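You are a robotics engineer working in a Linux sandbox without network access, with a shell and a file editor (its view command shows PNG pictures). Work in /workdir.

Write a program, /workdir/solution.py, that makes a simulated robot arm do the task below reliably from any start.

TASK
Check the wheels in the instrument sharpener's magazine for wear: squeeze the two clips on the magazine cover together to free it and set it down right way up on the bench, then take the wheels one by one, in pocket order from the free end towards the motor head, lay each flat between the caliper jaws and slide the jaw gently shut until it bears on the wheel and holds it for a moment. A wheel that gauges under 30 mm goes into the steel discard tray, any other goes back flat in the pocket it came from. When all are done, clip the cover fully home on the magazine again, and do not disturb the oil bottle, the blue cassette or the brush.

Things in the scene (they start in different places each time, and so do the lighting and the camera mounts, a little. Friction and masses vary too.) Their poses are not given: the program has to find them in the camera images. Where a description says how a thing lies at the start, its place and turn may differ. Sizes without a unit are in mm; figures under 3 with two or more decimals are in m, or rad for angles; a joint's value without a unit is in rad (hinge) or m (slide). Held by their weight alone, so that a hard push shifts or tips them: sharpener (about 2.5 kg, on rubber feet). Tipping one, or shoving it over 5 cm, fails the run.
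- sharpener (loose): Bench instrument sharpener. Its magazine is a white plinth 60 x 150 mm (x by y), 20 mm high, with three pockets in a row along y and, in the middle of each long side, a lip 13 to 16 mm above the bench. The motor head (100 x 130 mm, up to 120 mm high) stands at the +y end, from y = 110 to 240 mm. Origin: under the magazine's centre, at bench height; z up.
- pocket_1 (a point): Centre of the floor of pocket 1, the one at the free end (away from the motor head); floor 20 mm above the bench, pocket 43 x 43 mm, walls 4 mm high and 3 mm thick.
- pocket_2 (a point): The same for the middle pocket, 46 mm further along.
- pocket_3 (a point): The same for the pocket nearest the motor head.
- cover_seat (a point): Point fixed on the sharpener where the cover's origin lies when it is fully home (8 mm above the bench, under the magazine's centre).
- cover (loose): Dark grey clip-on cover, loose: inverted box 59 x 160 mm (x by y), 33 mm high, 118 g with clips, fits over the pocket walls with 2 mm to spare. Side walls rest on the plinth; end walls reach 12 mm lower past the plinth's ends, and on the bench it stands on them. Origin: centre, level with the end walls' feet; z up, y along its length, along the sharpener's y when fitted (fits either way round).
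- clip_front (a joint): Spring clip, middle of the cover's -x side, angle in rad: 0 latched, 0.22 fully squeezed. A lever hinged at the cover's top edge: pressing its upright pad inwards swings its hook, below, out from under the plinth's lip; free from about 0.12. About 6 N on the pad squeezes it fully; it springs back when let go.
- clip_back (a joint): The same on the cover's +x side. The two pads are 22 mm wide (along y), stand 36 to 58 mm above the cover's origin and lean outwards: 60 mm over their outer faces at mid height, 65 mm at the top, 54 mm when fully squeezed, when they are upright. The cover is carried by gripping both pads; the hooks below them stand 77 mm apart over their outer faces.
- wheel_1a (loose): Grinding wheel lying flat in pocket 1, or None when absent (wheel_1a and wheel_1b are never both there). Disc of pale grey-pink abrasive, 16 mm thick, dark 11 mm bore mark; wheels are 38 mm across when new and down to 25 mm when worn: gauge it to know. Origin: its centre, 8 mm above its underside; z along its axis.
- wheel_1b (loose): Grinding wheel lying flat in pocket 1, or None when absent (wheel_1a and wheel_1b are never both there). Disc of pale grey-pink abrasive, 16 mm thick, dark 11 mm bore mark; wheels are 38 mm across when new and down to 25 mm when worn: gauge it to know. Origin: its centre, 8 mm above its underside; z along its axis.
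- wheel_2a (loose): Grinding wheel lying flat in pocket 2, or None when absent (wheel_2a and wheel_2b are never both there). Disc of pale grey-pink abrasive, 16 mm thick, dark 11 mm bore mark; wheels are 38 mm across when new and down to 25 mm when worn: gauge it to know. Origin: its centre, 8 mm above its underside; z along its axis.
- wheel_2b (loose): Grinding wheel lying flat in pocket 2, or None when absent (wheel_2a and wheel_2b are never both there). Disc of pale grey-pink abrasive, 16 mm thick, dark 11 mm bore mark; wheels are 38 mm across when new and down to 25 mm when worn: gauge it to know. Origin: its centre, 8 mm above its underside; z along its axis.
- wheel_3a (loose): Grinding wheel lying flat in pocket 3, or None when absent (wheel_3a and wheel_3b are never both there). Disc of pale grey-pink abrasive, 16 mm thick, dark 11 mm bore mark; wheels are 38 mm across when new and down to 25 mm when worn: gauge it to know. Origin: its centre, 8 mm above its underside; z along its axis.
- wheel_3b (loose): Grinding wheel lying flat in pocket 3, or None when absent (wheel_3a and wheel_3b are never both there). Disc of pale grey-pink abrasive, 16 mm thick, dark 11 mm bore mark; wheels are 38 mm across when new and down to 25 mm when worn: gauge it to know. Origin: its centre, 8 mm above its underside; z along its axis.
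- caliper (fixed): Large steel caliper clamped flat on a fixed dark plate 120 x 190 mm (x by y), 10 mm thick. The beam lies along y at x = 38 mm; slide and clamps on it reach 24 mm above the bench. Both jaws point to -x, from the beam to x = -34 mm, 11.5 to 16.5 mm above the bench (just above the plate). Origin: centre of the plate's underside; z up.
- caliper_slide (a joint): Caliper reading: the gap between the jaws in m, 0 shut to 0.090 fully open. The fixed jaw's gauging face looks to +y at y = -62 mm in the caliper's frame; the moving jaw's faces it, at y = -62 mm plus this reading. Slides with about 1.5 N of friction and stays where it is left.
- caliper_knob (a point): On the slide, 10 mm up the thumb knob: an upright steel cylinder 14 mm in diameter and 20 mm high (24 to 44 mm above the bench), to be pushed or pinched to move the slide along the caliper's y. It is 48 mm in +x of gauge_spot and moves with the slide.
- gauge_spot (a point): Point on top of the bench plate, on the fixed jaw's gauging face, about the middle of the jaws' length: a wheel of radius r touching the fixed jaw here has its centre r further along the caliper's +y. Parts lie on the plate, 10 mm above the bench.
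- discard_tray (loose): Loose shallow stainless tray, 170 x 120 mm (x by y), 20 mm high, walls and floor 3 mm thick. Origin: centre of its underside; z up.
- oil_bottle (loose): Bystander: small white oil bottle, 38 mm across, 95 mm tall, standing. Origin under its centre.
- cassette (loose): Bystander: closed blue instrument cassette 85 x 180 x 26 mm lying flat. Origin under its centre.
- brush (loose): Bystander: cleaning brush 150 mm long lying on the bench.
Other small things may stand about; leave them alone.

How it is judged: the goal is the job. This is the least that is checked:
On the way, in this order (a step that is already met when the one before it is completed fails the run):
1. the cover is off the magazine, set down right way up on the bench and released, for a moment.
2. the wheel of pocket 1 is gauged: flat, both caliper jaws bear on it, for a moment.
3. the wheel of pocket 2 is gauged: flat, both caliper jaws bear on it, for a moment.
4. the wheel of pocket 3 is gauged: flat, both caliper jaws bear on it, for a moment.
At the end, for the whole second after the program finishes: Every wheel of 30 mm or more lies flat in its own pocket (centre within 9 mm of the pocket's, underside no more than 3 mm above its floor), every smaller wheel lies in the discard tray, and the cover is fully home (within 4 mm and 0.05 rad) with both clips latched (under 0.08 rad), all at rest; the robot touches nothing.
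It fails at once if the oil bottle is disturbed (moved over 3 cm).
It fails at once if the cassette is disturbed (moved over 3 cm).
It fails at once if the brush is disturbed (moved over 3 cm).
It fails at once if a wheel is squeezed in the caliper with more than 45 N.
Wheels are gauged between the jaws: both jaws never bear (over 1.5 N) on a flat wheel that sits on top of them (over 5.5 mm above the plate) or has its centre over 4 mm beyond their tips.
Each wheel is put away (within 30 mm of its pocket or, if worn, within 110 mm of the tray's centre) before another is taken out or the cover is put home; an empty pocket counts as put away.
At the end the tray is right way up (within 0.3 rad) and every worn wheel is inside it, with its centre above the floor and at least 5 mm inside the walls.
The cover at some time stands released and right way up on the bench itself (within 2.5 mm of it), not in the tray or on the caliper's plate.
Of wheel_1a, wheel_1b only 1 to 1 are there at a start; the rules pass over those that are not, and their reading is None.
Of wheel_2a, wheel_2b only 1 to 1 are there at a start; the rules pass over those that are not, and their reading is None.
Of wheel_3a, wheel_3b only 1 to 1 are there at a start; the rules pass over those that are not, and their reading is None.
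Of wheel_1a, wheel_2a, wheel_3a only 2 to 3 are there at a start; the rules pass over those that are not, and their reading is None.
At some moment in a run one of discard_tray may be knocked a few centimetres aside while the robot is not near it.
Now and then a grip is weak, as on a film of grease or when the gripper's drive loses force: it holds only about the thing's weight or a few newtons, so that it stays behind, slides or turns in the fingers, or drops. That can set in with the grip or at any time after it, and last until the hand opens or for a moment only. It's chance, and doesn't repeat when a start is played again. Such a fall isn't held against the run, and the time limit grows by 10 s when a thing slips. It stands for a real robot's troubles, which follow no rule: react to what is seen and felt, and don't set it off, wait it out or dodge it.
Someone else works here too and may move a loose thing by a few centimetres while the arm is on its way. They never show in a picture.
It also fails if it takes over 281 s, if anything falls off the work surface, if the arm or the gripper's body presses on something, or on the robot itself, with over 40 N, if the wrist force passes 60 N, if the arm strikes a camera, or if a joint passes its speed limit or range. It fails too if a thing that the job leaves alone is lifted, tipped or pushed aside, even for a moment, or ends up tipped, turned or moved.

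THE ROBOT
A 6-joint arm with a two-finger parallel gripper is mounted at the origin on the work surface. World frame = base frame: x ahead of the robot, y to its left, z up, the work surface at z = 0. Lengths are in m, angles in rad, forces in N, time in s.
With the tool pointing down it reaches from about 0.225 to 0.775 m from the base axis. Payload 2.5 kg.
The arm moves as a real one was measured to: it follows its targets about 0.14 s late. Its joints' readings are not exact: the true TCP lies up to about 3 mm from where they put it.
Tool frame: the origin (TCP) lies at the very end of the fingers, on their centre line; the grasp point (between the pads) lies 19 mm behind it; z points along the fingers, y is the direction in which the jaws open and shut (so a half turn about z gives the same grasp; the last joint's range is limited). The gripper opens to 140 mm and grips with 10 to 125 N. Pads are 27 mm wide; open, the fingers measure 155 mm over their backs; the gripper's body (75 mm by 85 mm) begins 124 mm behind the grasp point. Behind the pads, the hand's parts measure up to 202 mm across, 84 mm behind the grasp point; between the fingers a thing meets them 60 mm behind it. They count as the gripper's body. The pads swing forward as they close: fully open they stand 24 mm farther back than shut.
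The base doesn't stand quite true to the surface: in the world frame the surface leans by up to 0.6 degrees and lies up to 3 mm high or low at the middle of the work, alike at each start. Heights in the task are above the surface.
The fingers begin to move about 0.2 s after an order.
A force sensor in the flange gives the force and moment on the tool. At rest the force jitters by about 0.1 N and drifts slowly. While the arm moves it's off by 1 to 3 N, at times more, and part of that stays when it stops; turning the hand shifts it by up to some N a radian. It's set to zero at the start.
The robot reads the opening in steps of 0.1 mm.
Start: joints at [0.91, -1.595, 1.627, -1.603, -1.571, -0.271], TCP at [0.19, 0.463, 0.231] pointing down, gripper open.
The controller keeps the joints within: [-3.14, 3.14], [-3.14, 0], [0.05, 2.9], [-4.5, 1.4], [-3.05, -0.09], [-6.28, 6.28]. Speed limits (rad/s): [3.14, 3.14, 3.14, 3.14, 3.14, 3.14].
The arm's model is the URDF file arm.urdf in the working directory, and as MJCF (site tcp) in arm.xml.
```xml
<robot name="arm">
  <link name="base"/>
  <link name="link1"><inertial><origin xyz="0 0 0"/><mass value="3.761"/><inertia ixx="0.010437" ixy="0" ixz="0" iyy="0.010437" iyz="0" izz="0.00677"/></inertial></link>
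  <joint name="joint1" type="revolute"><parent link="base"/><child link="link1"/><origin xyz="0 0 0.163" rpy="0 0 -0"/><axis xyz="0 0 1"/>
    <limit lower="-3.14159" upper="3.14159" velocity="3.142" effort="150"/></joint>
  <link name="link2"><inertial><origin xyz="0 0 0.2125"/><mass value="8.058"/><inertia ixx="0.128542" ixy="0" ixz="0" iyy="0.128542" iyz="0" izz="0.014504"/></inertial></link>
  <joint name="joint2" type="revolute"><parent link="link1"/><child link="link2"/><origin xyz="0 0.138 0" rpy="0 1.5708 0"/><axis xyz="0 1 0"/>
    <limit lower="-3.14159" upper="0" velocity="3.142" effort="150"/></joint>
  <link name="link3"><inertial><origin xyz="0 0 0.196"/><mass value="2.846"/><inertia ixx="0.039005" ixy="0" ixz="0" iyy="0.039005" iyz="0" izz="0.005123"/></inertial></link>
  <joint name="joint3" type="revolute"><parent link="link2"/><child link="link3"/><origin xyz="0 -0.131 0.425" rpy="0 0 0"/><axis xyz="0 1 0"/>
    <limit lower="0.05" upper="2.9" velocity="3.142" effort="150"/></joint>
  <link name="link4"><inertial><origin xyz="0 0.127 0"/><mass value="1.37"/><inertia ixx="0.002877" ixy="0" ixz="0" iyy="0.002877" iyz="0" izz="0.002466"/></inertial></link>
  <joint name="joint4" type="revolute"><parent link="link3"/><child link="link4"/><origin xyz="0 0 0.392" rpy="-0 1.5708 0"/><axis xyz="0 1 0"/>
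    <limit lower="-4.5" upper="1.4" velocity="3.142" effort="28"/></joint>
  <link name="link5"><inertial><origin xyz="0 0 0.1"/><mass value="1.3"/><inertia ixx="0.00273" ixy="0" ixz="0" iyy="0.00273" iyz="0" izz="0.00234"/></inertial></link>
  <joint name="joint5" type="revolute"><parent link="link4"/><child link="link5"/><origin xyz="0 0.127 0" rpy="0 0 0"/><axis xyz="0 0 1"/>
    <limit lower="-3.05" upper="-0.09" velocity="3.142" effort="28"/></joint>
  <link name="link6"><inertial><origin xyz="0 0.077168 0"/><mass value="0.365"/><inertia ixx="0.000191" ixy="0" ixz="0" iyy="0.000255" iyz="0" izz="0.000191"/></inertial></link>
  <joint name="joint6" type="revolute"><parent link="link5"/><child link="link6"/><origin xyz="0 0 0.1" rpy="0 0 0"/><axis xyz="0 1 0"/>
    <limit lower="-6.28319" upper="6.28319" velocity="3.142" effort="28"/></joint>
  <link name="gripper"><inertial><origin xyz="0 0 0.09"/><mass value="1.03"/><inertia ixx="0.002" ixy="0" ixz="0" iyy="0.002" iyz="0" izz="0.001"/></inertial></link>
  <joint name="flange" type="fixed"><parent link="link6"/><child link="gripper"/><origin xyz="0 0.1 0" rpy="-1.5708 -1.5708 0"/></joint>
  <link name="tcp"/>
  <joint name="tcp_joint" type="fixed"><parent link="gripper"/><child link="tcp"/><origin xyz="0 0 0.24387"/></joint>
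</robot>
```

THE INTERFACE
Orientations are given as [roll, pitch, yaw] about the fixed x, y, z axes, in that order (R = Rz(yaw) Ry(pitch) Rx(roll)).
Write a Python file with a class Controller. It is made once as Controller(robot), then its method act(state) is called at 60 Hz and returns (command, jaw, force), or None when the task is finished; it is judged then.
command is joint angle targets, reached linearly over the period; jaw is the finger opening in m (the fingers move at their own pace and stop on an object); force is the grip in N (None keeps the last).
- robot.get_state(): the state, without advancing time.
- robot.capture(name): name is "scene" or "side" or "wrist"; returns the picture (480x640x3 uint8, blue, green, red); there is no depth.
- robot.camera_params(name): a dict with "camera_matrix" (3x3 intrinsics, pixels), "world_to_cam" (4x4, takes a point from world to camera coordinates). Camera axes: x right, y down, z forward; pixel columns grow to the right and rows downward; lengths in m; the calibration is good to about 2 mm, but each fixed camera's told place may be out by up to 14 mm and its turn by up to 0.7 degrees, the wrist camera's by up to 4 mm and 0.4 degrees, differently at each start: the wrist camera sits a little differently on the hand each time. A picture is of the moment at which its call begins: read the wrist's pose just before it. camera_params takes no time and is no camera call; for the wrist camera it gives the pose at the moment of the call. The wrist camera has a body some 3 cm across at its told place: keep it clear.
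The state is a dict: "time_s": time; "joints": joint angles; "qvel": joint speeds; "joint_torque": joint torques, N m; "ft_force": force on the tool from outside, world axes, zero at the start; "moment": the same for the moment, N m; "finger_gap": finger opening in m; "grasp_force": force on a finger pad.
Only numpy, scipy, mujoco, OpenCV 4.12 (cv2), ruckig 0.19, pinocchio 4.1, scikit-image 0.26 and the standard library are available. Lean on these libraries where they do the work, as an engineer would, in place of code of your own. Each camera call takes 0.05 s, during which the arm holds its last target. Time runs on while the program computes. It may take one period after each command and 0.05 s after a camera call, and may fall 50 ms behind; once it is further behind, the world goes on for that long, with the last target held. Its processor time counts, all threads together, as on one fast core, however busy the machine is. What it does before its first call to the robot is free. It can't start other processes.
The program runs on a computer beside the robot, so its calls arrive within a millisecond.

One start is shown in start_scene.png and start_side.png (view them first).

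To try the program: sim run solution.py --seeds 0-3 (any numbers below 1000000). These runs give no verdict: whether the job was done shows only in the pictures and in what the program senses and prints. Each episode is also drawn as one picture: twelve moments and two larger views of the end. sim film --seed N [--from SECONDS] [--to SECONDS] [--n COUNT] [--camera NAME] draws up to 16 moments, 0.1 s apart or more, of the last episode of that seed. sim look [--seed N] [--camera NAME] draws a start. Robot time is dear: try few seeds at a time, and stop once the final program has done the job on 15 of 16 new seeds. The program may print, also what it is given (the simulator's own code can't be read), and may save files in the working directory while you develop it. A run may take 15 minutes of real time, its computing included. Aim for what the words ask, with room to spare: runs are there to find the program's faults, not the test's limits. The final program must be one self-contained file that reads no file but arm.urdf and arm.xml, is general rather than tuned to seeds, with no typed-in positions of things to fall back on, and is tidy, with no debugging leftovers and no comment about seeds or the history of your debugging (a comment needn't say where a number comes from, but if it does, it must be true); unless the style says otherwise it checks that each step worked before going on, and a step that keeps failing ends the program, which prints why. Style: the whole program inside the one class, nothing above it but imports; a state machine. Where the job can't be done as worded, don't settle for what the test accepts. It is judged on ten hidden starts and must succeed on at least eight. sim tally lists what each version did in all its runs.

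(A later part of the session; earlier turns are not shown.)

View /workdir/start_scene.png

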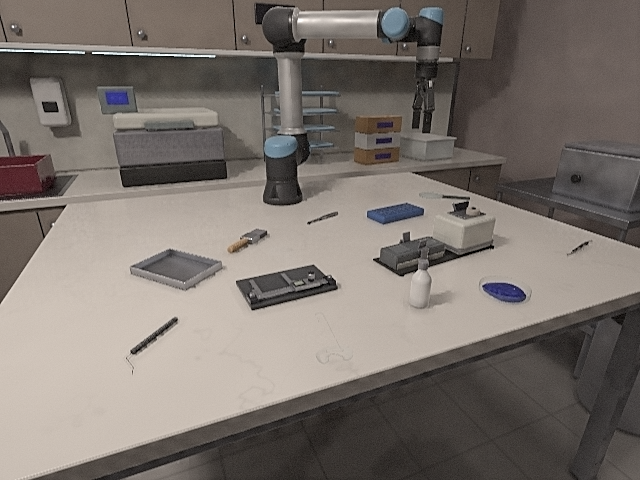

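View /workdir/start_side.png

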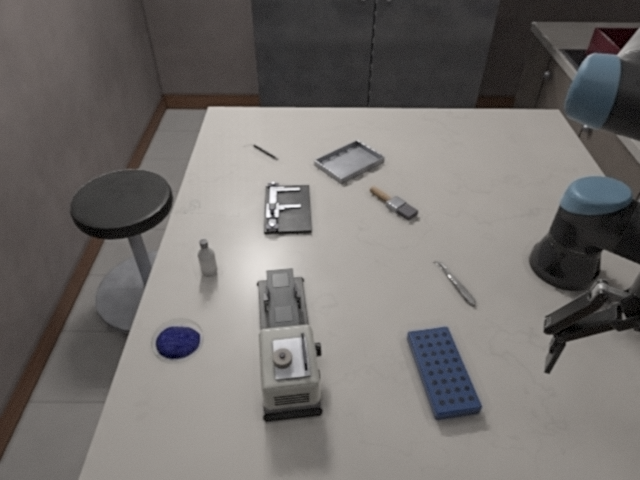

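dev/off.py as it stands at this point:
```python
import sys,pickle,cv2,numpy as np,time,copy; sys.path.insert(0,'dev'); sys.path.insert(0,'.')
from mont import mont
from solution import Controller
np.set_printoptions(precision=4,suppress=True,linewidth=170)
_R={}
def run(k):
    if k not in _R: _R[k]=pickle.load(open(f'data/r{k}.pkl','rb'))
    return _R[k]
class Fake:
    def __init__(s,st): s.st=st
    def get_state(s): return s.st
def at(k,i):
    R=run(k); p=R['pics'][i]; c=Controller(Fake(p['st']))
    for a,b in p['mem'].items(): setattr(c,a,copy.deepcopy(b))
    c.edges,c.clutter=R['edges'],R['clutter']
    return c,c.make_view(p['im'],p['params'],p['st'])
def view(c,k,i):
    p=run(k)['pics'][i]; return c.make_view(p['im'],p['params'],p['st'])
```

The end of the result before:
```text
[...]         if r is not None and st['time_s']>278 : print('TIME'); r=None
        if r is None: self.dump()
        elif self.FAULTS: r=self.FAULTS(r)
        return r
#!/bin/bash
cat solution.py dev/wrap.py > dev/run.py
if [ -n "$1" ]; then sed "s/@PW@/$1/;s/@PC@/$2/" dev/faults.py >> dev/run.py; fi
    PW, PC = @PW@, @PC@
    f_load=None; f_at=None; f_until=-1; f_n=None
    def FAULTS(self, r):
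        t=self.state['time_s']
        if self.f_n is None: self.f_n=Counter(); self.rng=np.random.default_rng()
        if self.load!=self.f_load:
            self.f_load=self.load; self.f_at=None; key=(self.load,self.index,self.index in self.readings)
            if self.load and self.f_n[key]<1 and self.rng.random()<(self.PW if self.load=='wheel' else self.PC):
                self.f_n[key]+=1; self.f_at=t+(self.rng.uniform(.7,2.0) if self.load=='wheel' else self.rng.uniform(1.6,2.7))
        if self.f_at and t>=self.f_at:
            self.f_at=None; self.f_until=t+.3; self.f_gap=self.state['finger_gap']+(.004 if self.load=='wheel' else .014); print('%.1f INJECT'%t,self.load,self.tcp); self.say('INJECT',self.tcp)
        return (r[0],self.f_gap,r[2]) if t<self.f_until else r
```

```bash
cd /workdir && cat -n solution.py | sed -n 262,282p; cat -n solution.py | sed -n 736,866p; cat -n solution.py | sed -n 1100,1200p
```

```text
   262	
   263	    def check_magazine(self):
   264	        """Fix the open magazine's place. At first take stock of it; later see that the good wheels are in it."""
   265	        yield from self.travel(self.over(self.sharpener, (0, 0.03, 0.075), self.ACROSS), jaw=self.COVER_OPENING)
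   266	        view = self.look()
   267	        fit = self.track(self.models["magazine"], view, self.sharpener)
   268	        self.check(fit.quality > 0.6, "cannot make out the magazine", "check_magazine")
   269	        self.sharpener = fit.pose
   270	        seen = {index: self.wheel_near(view, self.pocket(index), 0.012) for index in range(len(self.POCKETS))}
   271	        if self.stock is None:
   272	            faces = [self.colour(view, wheel, 9) for wheel in seen.values() if wheel is not None]
   273	            self.check(faces, "no wheel to be seen in the magazine", "check_magazine")
   274	            self.wheel_tint = self.tint(np.mean(faces, axis=0))
   275	            patches = self.patches(view, self.sharpener, 0.09, self.pocket(0)[2] + self.WHEEL_HEIGHT)
   276	            self.stock = [index for index, wheel in seen.items() if wheel is not None
   277	                          or any(np.linalg.norm(patch[:2] - self.pocket(index)[:2]) < 0.010 for patch in patches)]
   278	            print("wheels in pockets", [index + 1 for index in self.stock])
   279	        for index in sorted(self.put_away):
   280	            if not self.is_worn(index) and (seen[index] is None or not self.in_pocket(seen[index], index)):
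   281	                self.put_away.remove(index)
   282	                raise self.Setback(f"wheel {index + 1} is out of place", self.next_wheel())
   736	        if moved:
   737	            setattr(self, name, fit.pose)
   738	        return moved
   739	
   740	    def wheels(self, view, centre, half, z, count=6):
   741	        """Wheels lying more or less flat at about height z, found by their bore marks."""
   742	        model, found = self.models["bore"], []
   743	        for version in (view, self.by_warmth(view)):
   744	            for score, guess in self.search(model, [version], centre, half, z, [0], cell=0.0012, count=count):
   745	                if score > 0.52 and all(np.linalg.norm(guess[:2] - other[:2]) > 0.015 for other in found):
   746	                    pose = self.fit(model, [version], guess, (0.003, 0.003, 0, 0, 0, 0, 0), (4, 3)).pose
   747	                    if self.is_wheel(view, pose):
   748	                        found.append(pose)
   749	        return found
   750	
   751	    def by_warmth(self, view):
   752	        """The view with red-over-blue for brightness, in which a bore mark stays dark even in glare."""
   753	        warmth = self.tint(cv2.GaussianBlur(view.image.astype(np.float32), (0, 0), 1.3)).sum(axis=2)
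   754	        grey = np.clip(100 + 1500 * (warmth - np.median(warmth[::8, ::8])), 0, 300).astype(np.float32)
   755	        return SimpleNamespace(**{**vars(view), "grey": grey})
   756	
   757	    def wheel_near(self, view, pose, radius):
   758	        found = self.wheels(view, pose, radius, pose[2], count=1)
   759	        return np.r_[found[0][:3], pose[3:]] if found else None
   760	
   761	    def is_wheel(self, view, pose):
   762	        bore, face = self.colour(view, pose, 2.5), self.colour(view, pose, 9)
   763	        marked = bore.mean() < 0.85 * face.mean() or self.tint(bore).sum() < self.tint(face).sum() - 0.025
   764	        return marked and (self.wheel_tint is None or self.wheel_coloured(face))
   765	
   766	    def colour(self, view, pose, radius):
   767	        """The colour on a ring (radius in mm) about the bore of a wheel."""
   768	        ring = self.place(pose, self.circle(radius, 17, 0, 32)[:, :3])
   769	        return np.mean(self.sample(view.image, self.project(view, ring)[None])[0], axis=0)
   770	
   771	    @staticmethod
   772	    def tint(colour):
   773	        return np.diff(np.log(colour + 1.0), axis=-1)
   774	
   775	    def wheel_coloured(self, colour):
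   776	        return np.linalg.norm(self.tint(colour) - self.wheel_tint, axis=-1) < 0.022
   777	
   778	    def patches(self, view, centre, half, z):
   779	        """Patches of a wheel's colour and size, as poses whose yaw is that of their short side."""
   780	        grid = self.grid(centre, half, 0.001)
   781	        colour, clear = self.rectify(view, cv2.GaussianBlur(view.image.astype(np.float32), (0, 0), 1.3), grid, z)
   782	        bench = np.median(self.tint(colour[clear > 0]), axis=0)
   783	        unlike_bench = np.linalg.norm(self.tint(colour) - bench, axis=2) > np.linalg.norm(self.tint(colour) - self.wheel_tint, axis=2)
   784	        mask = self.wheel_coloured(colour) & unlike_bench & (colour[..., 1] > 45) & (clear > 0)
   785	        labels, count = ndimage.label(ndimage.binary_opening(ndimage.binary_closing(mask), np.ones((5, 5))))
   786	        found = []
   787	        for label in range(1, count + 1):
   788	            points = grid[labels == label]
   789	            variances, axes = np.linalg.eigh(np.cov(points.T))
   790	            short, long = np.sqrt(12 * variances)
   791	            if short > 0.010 and 0.018 < long < 0.048 and len(points) * 0.001 ** 2 > 0.7 * short * long:
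   792	                found.append(np.r_[points.mean(axis=0), z, 0, 0, np.arctan2(axes[1, 0], axes[0, 0]), 0])
   793	        return found
   794	
   795	    def stray(self, view, sightings):
   796	        """The sighting within reach, nearest the current wheel's last place, that is not some other wheel."""
   797	        spindle = self.project(view, self.place(self.sharpener, (0.012, 0.185, 0.105)))
   798	        sightings = [pose for pose in sightings if 0.25 < np.linalg.norm(pose[:2]) < 0.77
   799	                     and np.linalg.norm(self.project(view, pose[:3]) - spindle) > 45
   800	                     and not self.inside(self.sharpener, self.MOTOR_HEAD, pose)
   801	                     and all(np.linalg.norm(pose[:2] - pocket[:2]) > 0.018 for pocket in self.full_pockets())]
   802	        outside = [pose for pose in sightings if not self.in_tray(pose)]
   803	        if len(sightings) - len(outside) <= self.discarded():
   804	            sightings = outside
   805	        return min(sightings, key=lambda pose: np.linalg.norm(pose[:2] - self.wheel[:2]), default=None)
   806	
   807	    # ---------------------------------------------------------------- edge models
   808	    # A row is one edge point: x, y, z, the z of the face's foot (the outline when that face is in view),
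   809	    # the outward normal (2), the sign of the brightness step along it (0: either), and 1 if on the slide.
   810	
   811	    @staticmethod
   812	    def line(start, end, z, step_sign, foot=None, slides=False, spacing=4):
   813	        start, along = np.array(start, float), np.subtract(end, start)
   814	        length = np.linalg.norm(along)
   815	        count = max(2, round(length / spacing))
   816	        return np.array([[*(start + along * (i + 0.5) / count) / 1000, z / 1000, (z if foot is None else foot) / 1000,
   817	                          along[1] / length, -along[0] / length, step_sign, slides] for i in range(count)])
   818	
   819	    @classmethod
   820	    def rectangle(cls, x0, x1, y0, y1, z, step_sign, **options):
   821	        corners = [(x0, y0), (x1, y0), (x1, y1), (x0, y1), (x0, y0)]
   822	        return np.vstack([cls.line(a, b, z, step_sign, **options) for a, b in itertools.pairwise(corners)])
   823	
   824	    @staticmethod
   825	    def circle(radius, z, step_sign, count):
   826	        angles = np.linspace(0, 2 * np.pi, count, endpoint=False)
   827	        return np.array([[radius * c / 1000, radius * s / 1000, z / 1000, z / 1000, c, s, step_sign, 0]
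   828	                         for c, s in zip(np.cos(angles), np.sin(angles))])
   829	
   830	    def build_models(self):
   831	        line, rectangle = self.line, self.rectangle
   832	        plate = rectangle(-60, 60, -95, 95, 10, 1, foot=0, spacing=6)
   833	        plate = plate[(np.abs(plate[:, 0] - self.KNOB_X) > 0.02) | (plate[:, 5] == 0)]
   834	        frame = np.vstack([plate] + [line(a, b, 16.5, -1) for a, b in (
   835	            ((-32, -72), (6, -72)), ((20, -62), (-32, -62)), ((-34, -64), (-34, -70)),
   836	            ((47, -78), (47, -66)), ((47, 52), (47, 76)), ((29, 76), (29, 52)))])
   837	        slide = np.vstack([line(a, b, 16.5, -1, slides=True, spacing=2) for a, b in (
   838	            ((-32, -62), (20, -62)), ((6, -52), (-32, -52)), ((-34, -54), (-34, -60)))])
   839	        lid = rectangle(-29.5, 29.5, -80.2, 80.2, 33, 0)
   840	        lid = lid[np.abs(lid[:, 1]) > 0.02]
   841	        cover = np.vstack([lid, rectangle(-18, 18, 26, 66, 33.5, 0, spacing=6), rectangle(-18, 18, -66, -26, 33.5, 0, spacing=6)])
   842	        base = np.vstack([line(a, b, 5.5, 1, foot=2, spacing=5) for a, b in (
   843	            ((50, -68), (50, 100)), ((-50, 100), (-50, -68)), ((-46, -85), (46, -85)))])
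   844	        plinth = rectangle(-30.2, 30.2, -75.3, 75.3, 20, -1, foot=6)  # white looks a little larger than it is
   845	        seated = lid + np.array([0, 0, self.SEAT, self.SEAT, 0, 0, 0, 0])
   846	        return {
   847	            "frame": frame, "slide": slide, "cover": cover, "held": cover[cover[:, 5] > -0.5], "base": base,
   848	            "magazine": np.vstack([base, plinth[np.abs(plinth[:, 1]) > 0.016]]),
   849	            "sharpener": np.vstack([base, seated, rectangle(-34, 26, 146, 226, 88, 0, spacing=8)]),
   850	            "tray": np.vstack([rectangle(-85, 85, -60, 60, 20, 1, foot=0, spacing=6),
   851	                               rectangle(-82, 82, -57, 57, 20, 0, spacing=12)]),
   852	            "bore": self.circle(5.3, 17, 1, 20),
   853	        }
   854	
   855	    # ---------------------------------------------------------------- fitting models to pictures
   856	
   857	    def look(self):
   858	        state, params = self.robot.get_state(), self.robot.camera_params("wrist")
   859	        return self.make_view(self.robot.capture("wrist"), params, state)
   860	
   861	    def make_view(self, image, params, state):
   862	        """A picture with its camera, its levelled brightness and a mask of what the fingers leave clear."""
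   863	        view = SimpleNamespace(image=image, lens=params["camera_matrix"], camera=np.linalg.inv(params["world_to_cam"]))
   864	        grey = cv2.cvtColor(image, cv2.COLOR_BGR2GRAY).astype(np.float32)
   865	        view.grey = cv2.GaussianBlur(grey, (0, 0), 0.7) * float(160 / np.percentile(grey, 75))
   866	        view.clear = np.zeros(grey.shape, np.uint8)
  1100	        plan.synchronization = ruckig.Synchronization.Phase
  1101	        self.planner.calculate(plan, path)
  1102	        for step in range(1, int(path.duration / self.PERIOD) + 2):
  1103	            self.target = np.array(path.at_time(min(step * self.PERIOD, path.duration))[0])
  1104	            yield
  1105	            if stop and stop():
  1106	                return True
  1107	        return False
  1108	
  1109	    def travel(self, goal, jaw=None):
  1110	        """Go to a hand pose, crossing no higher than is needed to clear what lies on the way."""
  1111	        jaw, speed = self.jaw if jaw is None else jaw, 0.22 if self.load else 0.35
  1112	        level, waypoints = self.route(goal, max(jaw, self.state["finger_gap"]))
  1113	        if np.linalg.norm((goal - self.target)[[0, 1, 5]] * (1, 1, 0.1)) < 0.003 and jaw == self.jaw:
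  1114	            level = 0.0
  1115	        if self.target[2] < level - 0.002:
  1116	            yield from self.move(np.r_[self.target[:2], level, self.target[3:]])
  1117	        self.jaw = jaw
  1118	        for waypoint in waypoints + ([goal] if goal[2] < level - 0.002 else []):
  1119	            self.check_load()
  1120	            yield from self.move(np.r_[waypoint[:2], level, waypoint[3:]], speed)
  1121	        self.check_load()
  1122	        yield from self.move(goal, speed)
  1123	        yield from self.settle()
  1124	
  1125	    def touch(self, goal, speed, force=5.0):
  1126	        """Move slowly from rest until something resists; returns whether it did, still pressing on it.
  1127	
  1128	        The wrist sensor errs while moving, so a contact counts only if it then keeps the arm from its target.
  1129	        """
  1130	        direction = (goal - self.target)[:3] / np.linalg.norm((goal - self.target)[:3])
  1131	        press = force / 9000
  1132	
  1133	        def resisted():
  1134	            pads = 0 if self.load else 2 * self.state["grasp_force"]
  1135	            return max((rest - self.state["ft_force"]) @ direction, pads) > force
  1136	
  1137	        while (goal - self.target)[:3] @ direction > 1e-5:
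  1138	            rest = np.array(self.state["ft_force"])
  1139	            stopped = yield from self.move(goal, speed, resisted)
  1140	            if not stopped:
  1141	                yield from self.settle()
  1142	                if not resisted():
  1143	                    return False
  1144	            self.target[:3] += direction * (press - (self.target[:3] - self.tcp) @ direction)
  1145	            yield from self.wait(0.35)
  1146	            if (self.target[:3] - self.tcp) @ direction > press / 2:
  1147	                return True
  1148	        return False
```

```bash
cd /workdir && cat > dev/t14.py <<'E'
from off import *
for k in (0,2,3,4,5,8,9):
    P=run(k)['pics']; R=[]
    for i,p in enumerate(P):
        if p['tag'] not in('grip_wheel','gauge','return_wheel') or (k,i) in((4,30),): continue
        c,v=at(k,i)
        if c.load or c.wheel is None: continue
        r=[]
        for u in (v,c.by_warmth(v)):
            sc,g=c.search(c.models['bore'],[u],c.wheel,.02,c.wheel[2],[0],cell=.0012,count=1)[0]; r.append(c.project(v,c.fit(c.models['bore'],[u],g,(.003,.003,0,0,0,0,0),(4,3)).pose[:3]+[0,0,.017]))
        R.append(np.r_[r[0],r[1]-r[0]])
    R=np.array(R); print(k,len(R),'px',R[:,:2].mean(0).round(0),'d',R[:,2:].mean(0).round(2),R[:,2:].std(0).round(2))
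    if k==0: print(R.round(1))
E
python3 dev/t14.py
```

```text
0 19 px [289. 245.] d [-0.08  0.13] [1.89 1.92]
[[346.1 282.1  -1.2   2.3]
 [220.9 195.8  -1.6  -2.4]
 [252.8 201.3   1.9   2.1]
 [190.9 201.6   0.1   2.7]
 [348.8 287.   -1.8  -2. ]
 [352.1 282.9   0.4   2.3]
 [349.4 286.8   2.   -1.6]
 [226.  195.7   2.8  -1.3]
 [244.8 201.2   2.1  -2.1]
 [198.8 201.5  -1.2   2.1]
 [348.8 287.1  -2.5  -0. ]
 [348.6 286.5   0.4   2.5]
 [347.9 285.    0.7  -2.5]
 [349.4 286.7  -2.7  -0.6]
 [229.8 195.7   2.7  -1.5]
 [240.8 201.2  -2.7   1. ]
 [202.8 201.5  -2.7   0.8]
 [348.7 287.1   1.9  -1.6]
 [348.6 286.6  -0.4   2.4]]
2 7 px [278. 240.] d [0.88 1.  ] [1.23 1.47]
3 14 px [321. 264.] d [-0.31 -0.36] [1.69 2.16]
4 7 px [294. 242.] d [0.24 0.76] [1.83 1.47]
5 18 px [283. 239.] d [-0.45 -0.03] [1.49 2.13]
8 13 px [288. 239.] d [-1.03  0.09] [1.48 1.75]
9 14 px [294. 239.] d [ 1.01 -0.03] [1.71 1.8 ]
```

```bash
cd /workdir && cat > dev/t15.py <<'E'
from off import *
for k,ii in ((0,None),(5,None),(4,30)):
    P=run(k)['pics']; n=0
    for i,p in enumerate(P):
        if (ii is None and p['tag'] not in('grip_wheel',)) or (ii is not None and i!=ii): continue
        c,v=at(k,i)
        if c.load or c.wheel is None: continue
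        w=c.by_warmth(v)
        u=v if ii is None else w
        sc,g=c.search(c.models['bore'],[u],c.wheel,.02,c.wheel[2],[0],cell=.0012,count=1)[0]; pose=c.fit(c.models['bore'],[u],g,(.003,.003,0,0,0,0,0),(4,3)).pose
        im=v.image.astype(np.float32); lin=im[...,2]-im[...,0]
        rs=np.arange(2,9.1,.5)
        def prof(pic): return np.array([c.sample(pic,c.project(v,c.place(pose,c.circle(r,17,0,32)[:,:3]))[None]).mean() for r in rs])
        print(k,i,rs); print(' grey',prof(v.grey).round(0)); print(' warm',prof(w.grey).round(0)); print(' lin ',prof(lin).round(1))
        n+=1
        if n>1: break
E
python3 dev/t15.py
```

```text
0 12 [2.  2.5 3.  3.5 4.  4.5 5.  5.5 6.  6.5 7.  7.5 8.  8.5 9. ]
 grey [ 73.  73.  73.  71.  68.  65.  77. 112. 136. 142. 141. 139. 139. 138. 137.]
 warm [ 38.  41.  48.  59.  76.  96. 110. 116. 120. 125. 129. 133. 135. 136. 136.]
 lin  [-0.8 -0.6 -0.5 -0.   0.7  2.   3.5  5.   6.4  7.4  7.8  8.   8.2  8.3  8.1]
0 16 [2.  2.5 3.  3.5 4.  4.5 5.  5.5 6.  6.5 7.  7.5 8.  8.5 9. ]
 grey [ 74.  74.  74.  73.  71.  67.  76. 107. 132. 139. 138. 136. 136. 135. 135.]
 warm [ 33.  36.  42.  53.  70.  90. 105. 113. 118. 123. 128. 132. 134. 136. 136.]
 lin  [-1.  -0.9 -0.8 -0.3  0.5  1.6  3.   4.5  5.7  6.7  7.3  7.6  7.7  7.7  7.8]
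5 13 [2.  2.5 3.  3.5 4.  4.5 5.  5.5 6.  6.5 7.  7.5 8.  8.5 9. ]
 grey [ 58.  58.  57.  56.  54.  54.  66.  98. 122. 127. 126. 124. 123. 122. 121.]
 warm [ 95.  98. 105. 117. 135. 156. 171. 178. 183. 187. 192. 196. 199. 200. 201.]
 lin  [-0.9 -0.9 -0.6 -0.4  0.2  1.2  2.7  4.   5.2  6.   6.4  6.7  6.8  6.7  6.8]
5 17 [2.  2.5 3.  3.5 4.  4.5 5.  5.5 6.  6.5 7.  7.5 8.  8.5 9. ]
 grey [ 55.  55.  54.  53.  51.  51.  64.  95. 119. 125. 125. 124. 124. 123. 123.]
 warm [100. 106. 114. 127. 146. 165. 177. 181. 184. 188. 193. 197. 199. 200. 201.]
 lin  [-0.7 -0.4 -0.3  0.   0.7  1.4  2.5  3.6  4.6  5.3  5.8  6.   6.   6.2  6.1]
4 30 [2.  2.5 3.  3.5 4.  4.5 5.  5.5 6.  6.5 7.  7.5 8.  8.5 9. ]
 grey [82. 82. 80. 78. 76. 75. 75. 75. 76. 76. 76. 77. 79. 81. 83.]
 warm [ 96.  97.  98.  98. 100. 101. 103. 105. 107. 109. 111. 112. 112. 112. 112.]
 lin  [1.3 1.3 1.3 1.2 1.3 1.4 1.4 1.5 1.7 1.7 1.8 1.9 1.9 1.9 2. ]
```

```bash
cd /workdir && python3 - <<'E'
s=open('solution.py').read()
old=s[s.index('        """The view with red-over-blue'):s.index('        return SimpleNamespace(**{**vars(view)')]
new='''        """The view with red minus blue for brightness, in which a bore mark stays dark even in glare."""
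        warmth = cv2.GaussianBlur(view.image[..., 2].astype(np.float32) - view.image[..., 0], (0, 0), 1.3)
        grey = np.clip(100 + 12 * (warmth - np.median(warmth[::8, ::8])), 0, 300).astype(np.float32)
'''
open('solution.py','w').write(s.replace(old,new))
E
python3 dev/t14.py | grep px; python3 dev/t13.py; grep -n '!!' data/r8.txt data/r9.txt
```

```text
0 19 px [289. 245.] d [-0.01 -0.07] [0.2  0.08]
2 7 px [278. 240.] d [-0.02 -0.09] [0.11 0.06]
3 14 px [321. 264.] d [-0.11 -0.4 ] [0.13 0.72]
4 7 px [294. 242.] d [-0.01 -0.1 ] [0.11 0.12]
5 18 px [283. 239.] d [-0.05 -0.02] [0.08 0.1 ]
8 13 px [288. 239.] d [-0.07 -0.09] [0.1  0.12]
9 14 px [294. 239.] d [-0.07 -0.19] [0.19 0.1 ]
0 19 [0.721 0.784 0.019 0.455 0.063] [0.797 0.851 0.215 0.571 0.071]
2 7 [0.764 0.767 0.033 0.398 0.059] [0.824 0.812 0.116 0.582 0.075]
3 14 [0.714 0.692 0.014 0.407 0.057] [0.804 0.759 1.138 0.485 0.075]
4 7 [0.724 0.669 0.03  0.47  0.042] [0.799 0.842 0.144 0.52  0.068]
5 18 [0.653 0.677 0.01  0.417 0.065] [0.811 0.753 0.141 0.525 0.082]
8 13 [0.749 0.613 0.04  0.462 0.043] [0.801 0.838 0.183 0.534 0.077]
9 14 [0.715 0.742 0.07  0.413 0.058] [0.81  0.824 0.258 0.623 0.069]
5 12 mag [True, True, True]
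5 14 [[0.671, -0.157]] 0.31
5 15 [[0.671, -0.156]] 0.11
5 16 [[0.671, -0.154], [0.634, 0.163]] 0.12
5 38 [[0.387, -0.39]] 0.08
5 39 mag [True, True, False]
8 15 mag [True, False, True]
8 17 [] 0.15
8 19 [[0.253, -0.267]] 0.11
8 20 [[0.251, -0.268]] 0.12
8 21 [[0.253, -0.267]] 0.10
8 29 [[0.464, -0.468]] 0.08
8 37 mag [False, False, True]
9 12 mag [False, True, True]
9 14 [] 0.11
9 16 [[0.262, -0.187]] 0.11
9 17 [[0.26, -0.188]] 0.11
9 18 [[0.261, -0.186]] 0.11
9 27 [[0.626, 0.117]] 0.12
9 29 [[0.543, -0.039], [0.63, 0.114]] 0.11
9 30 [[0.543, -0.04], [0.63, 0.114]] 0.11
9 31 [[0.629, 0.112], [0.543, -0.038]] 0.12
9 39 mag [False, True, True]
6 12 mag [False, True, True]
6 14 [] 0.39
6 16 [] 0.10
6 18 [] 0.10
6 20 [] 0.10
6 22 [] 0.10
7 15 mag [True, False, True]
7 17 [] 0.27
7 19 [] 0.19
7 21 [] 0.11
7 23 [] 0.15
7 25 [] 0.11
data/r8.txt:108:71.3 !! the wheel stands on its rim
data/r9.txt:80:57.0 !! the wheel stands on its rim
data/r9.txt:140:109.8 !! the wheel stands on its rim
```

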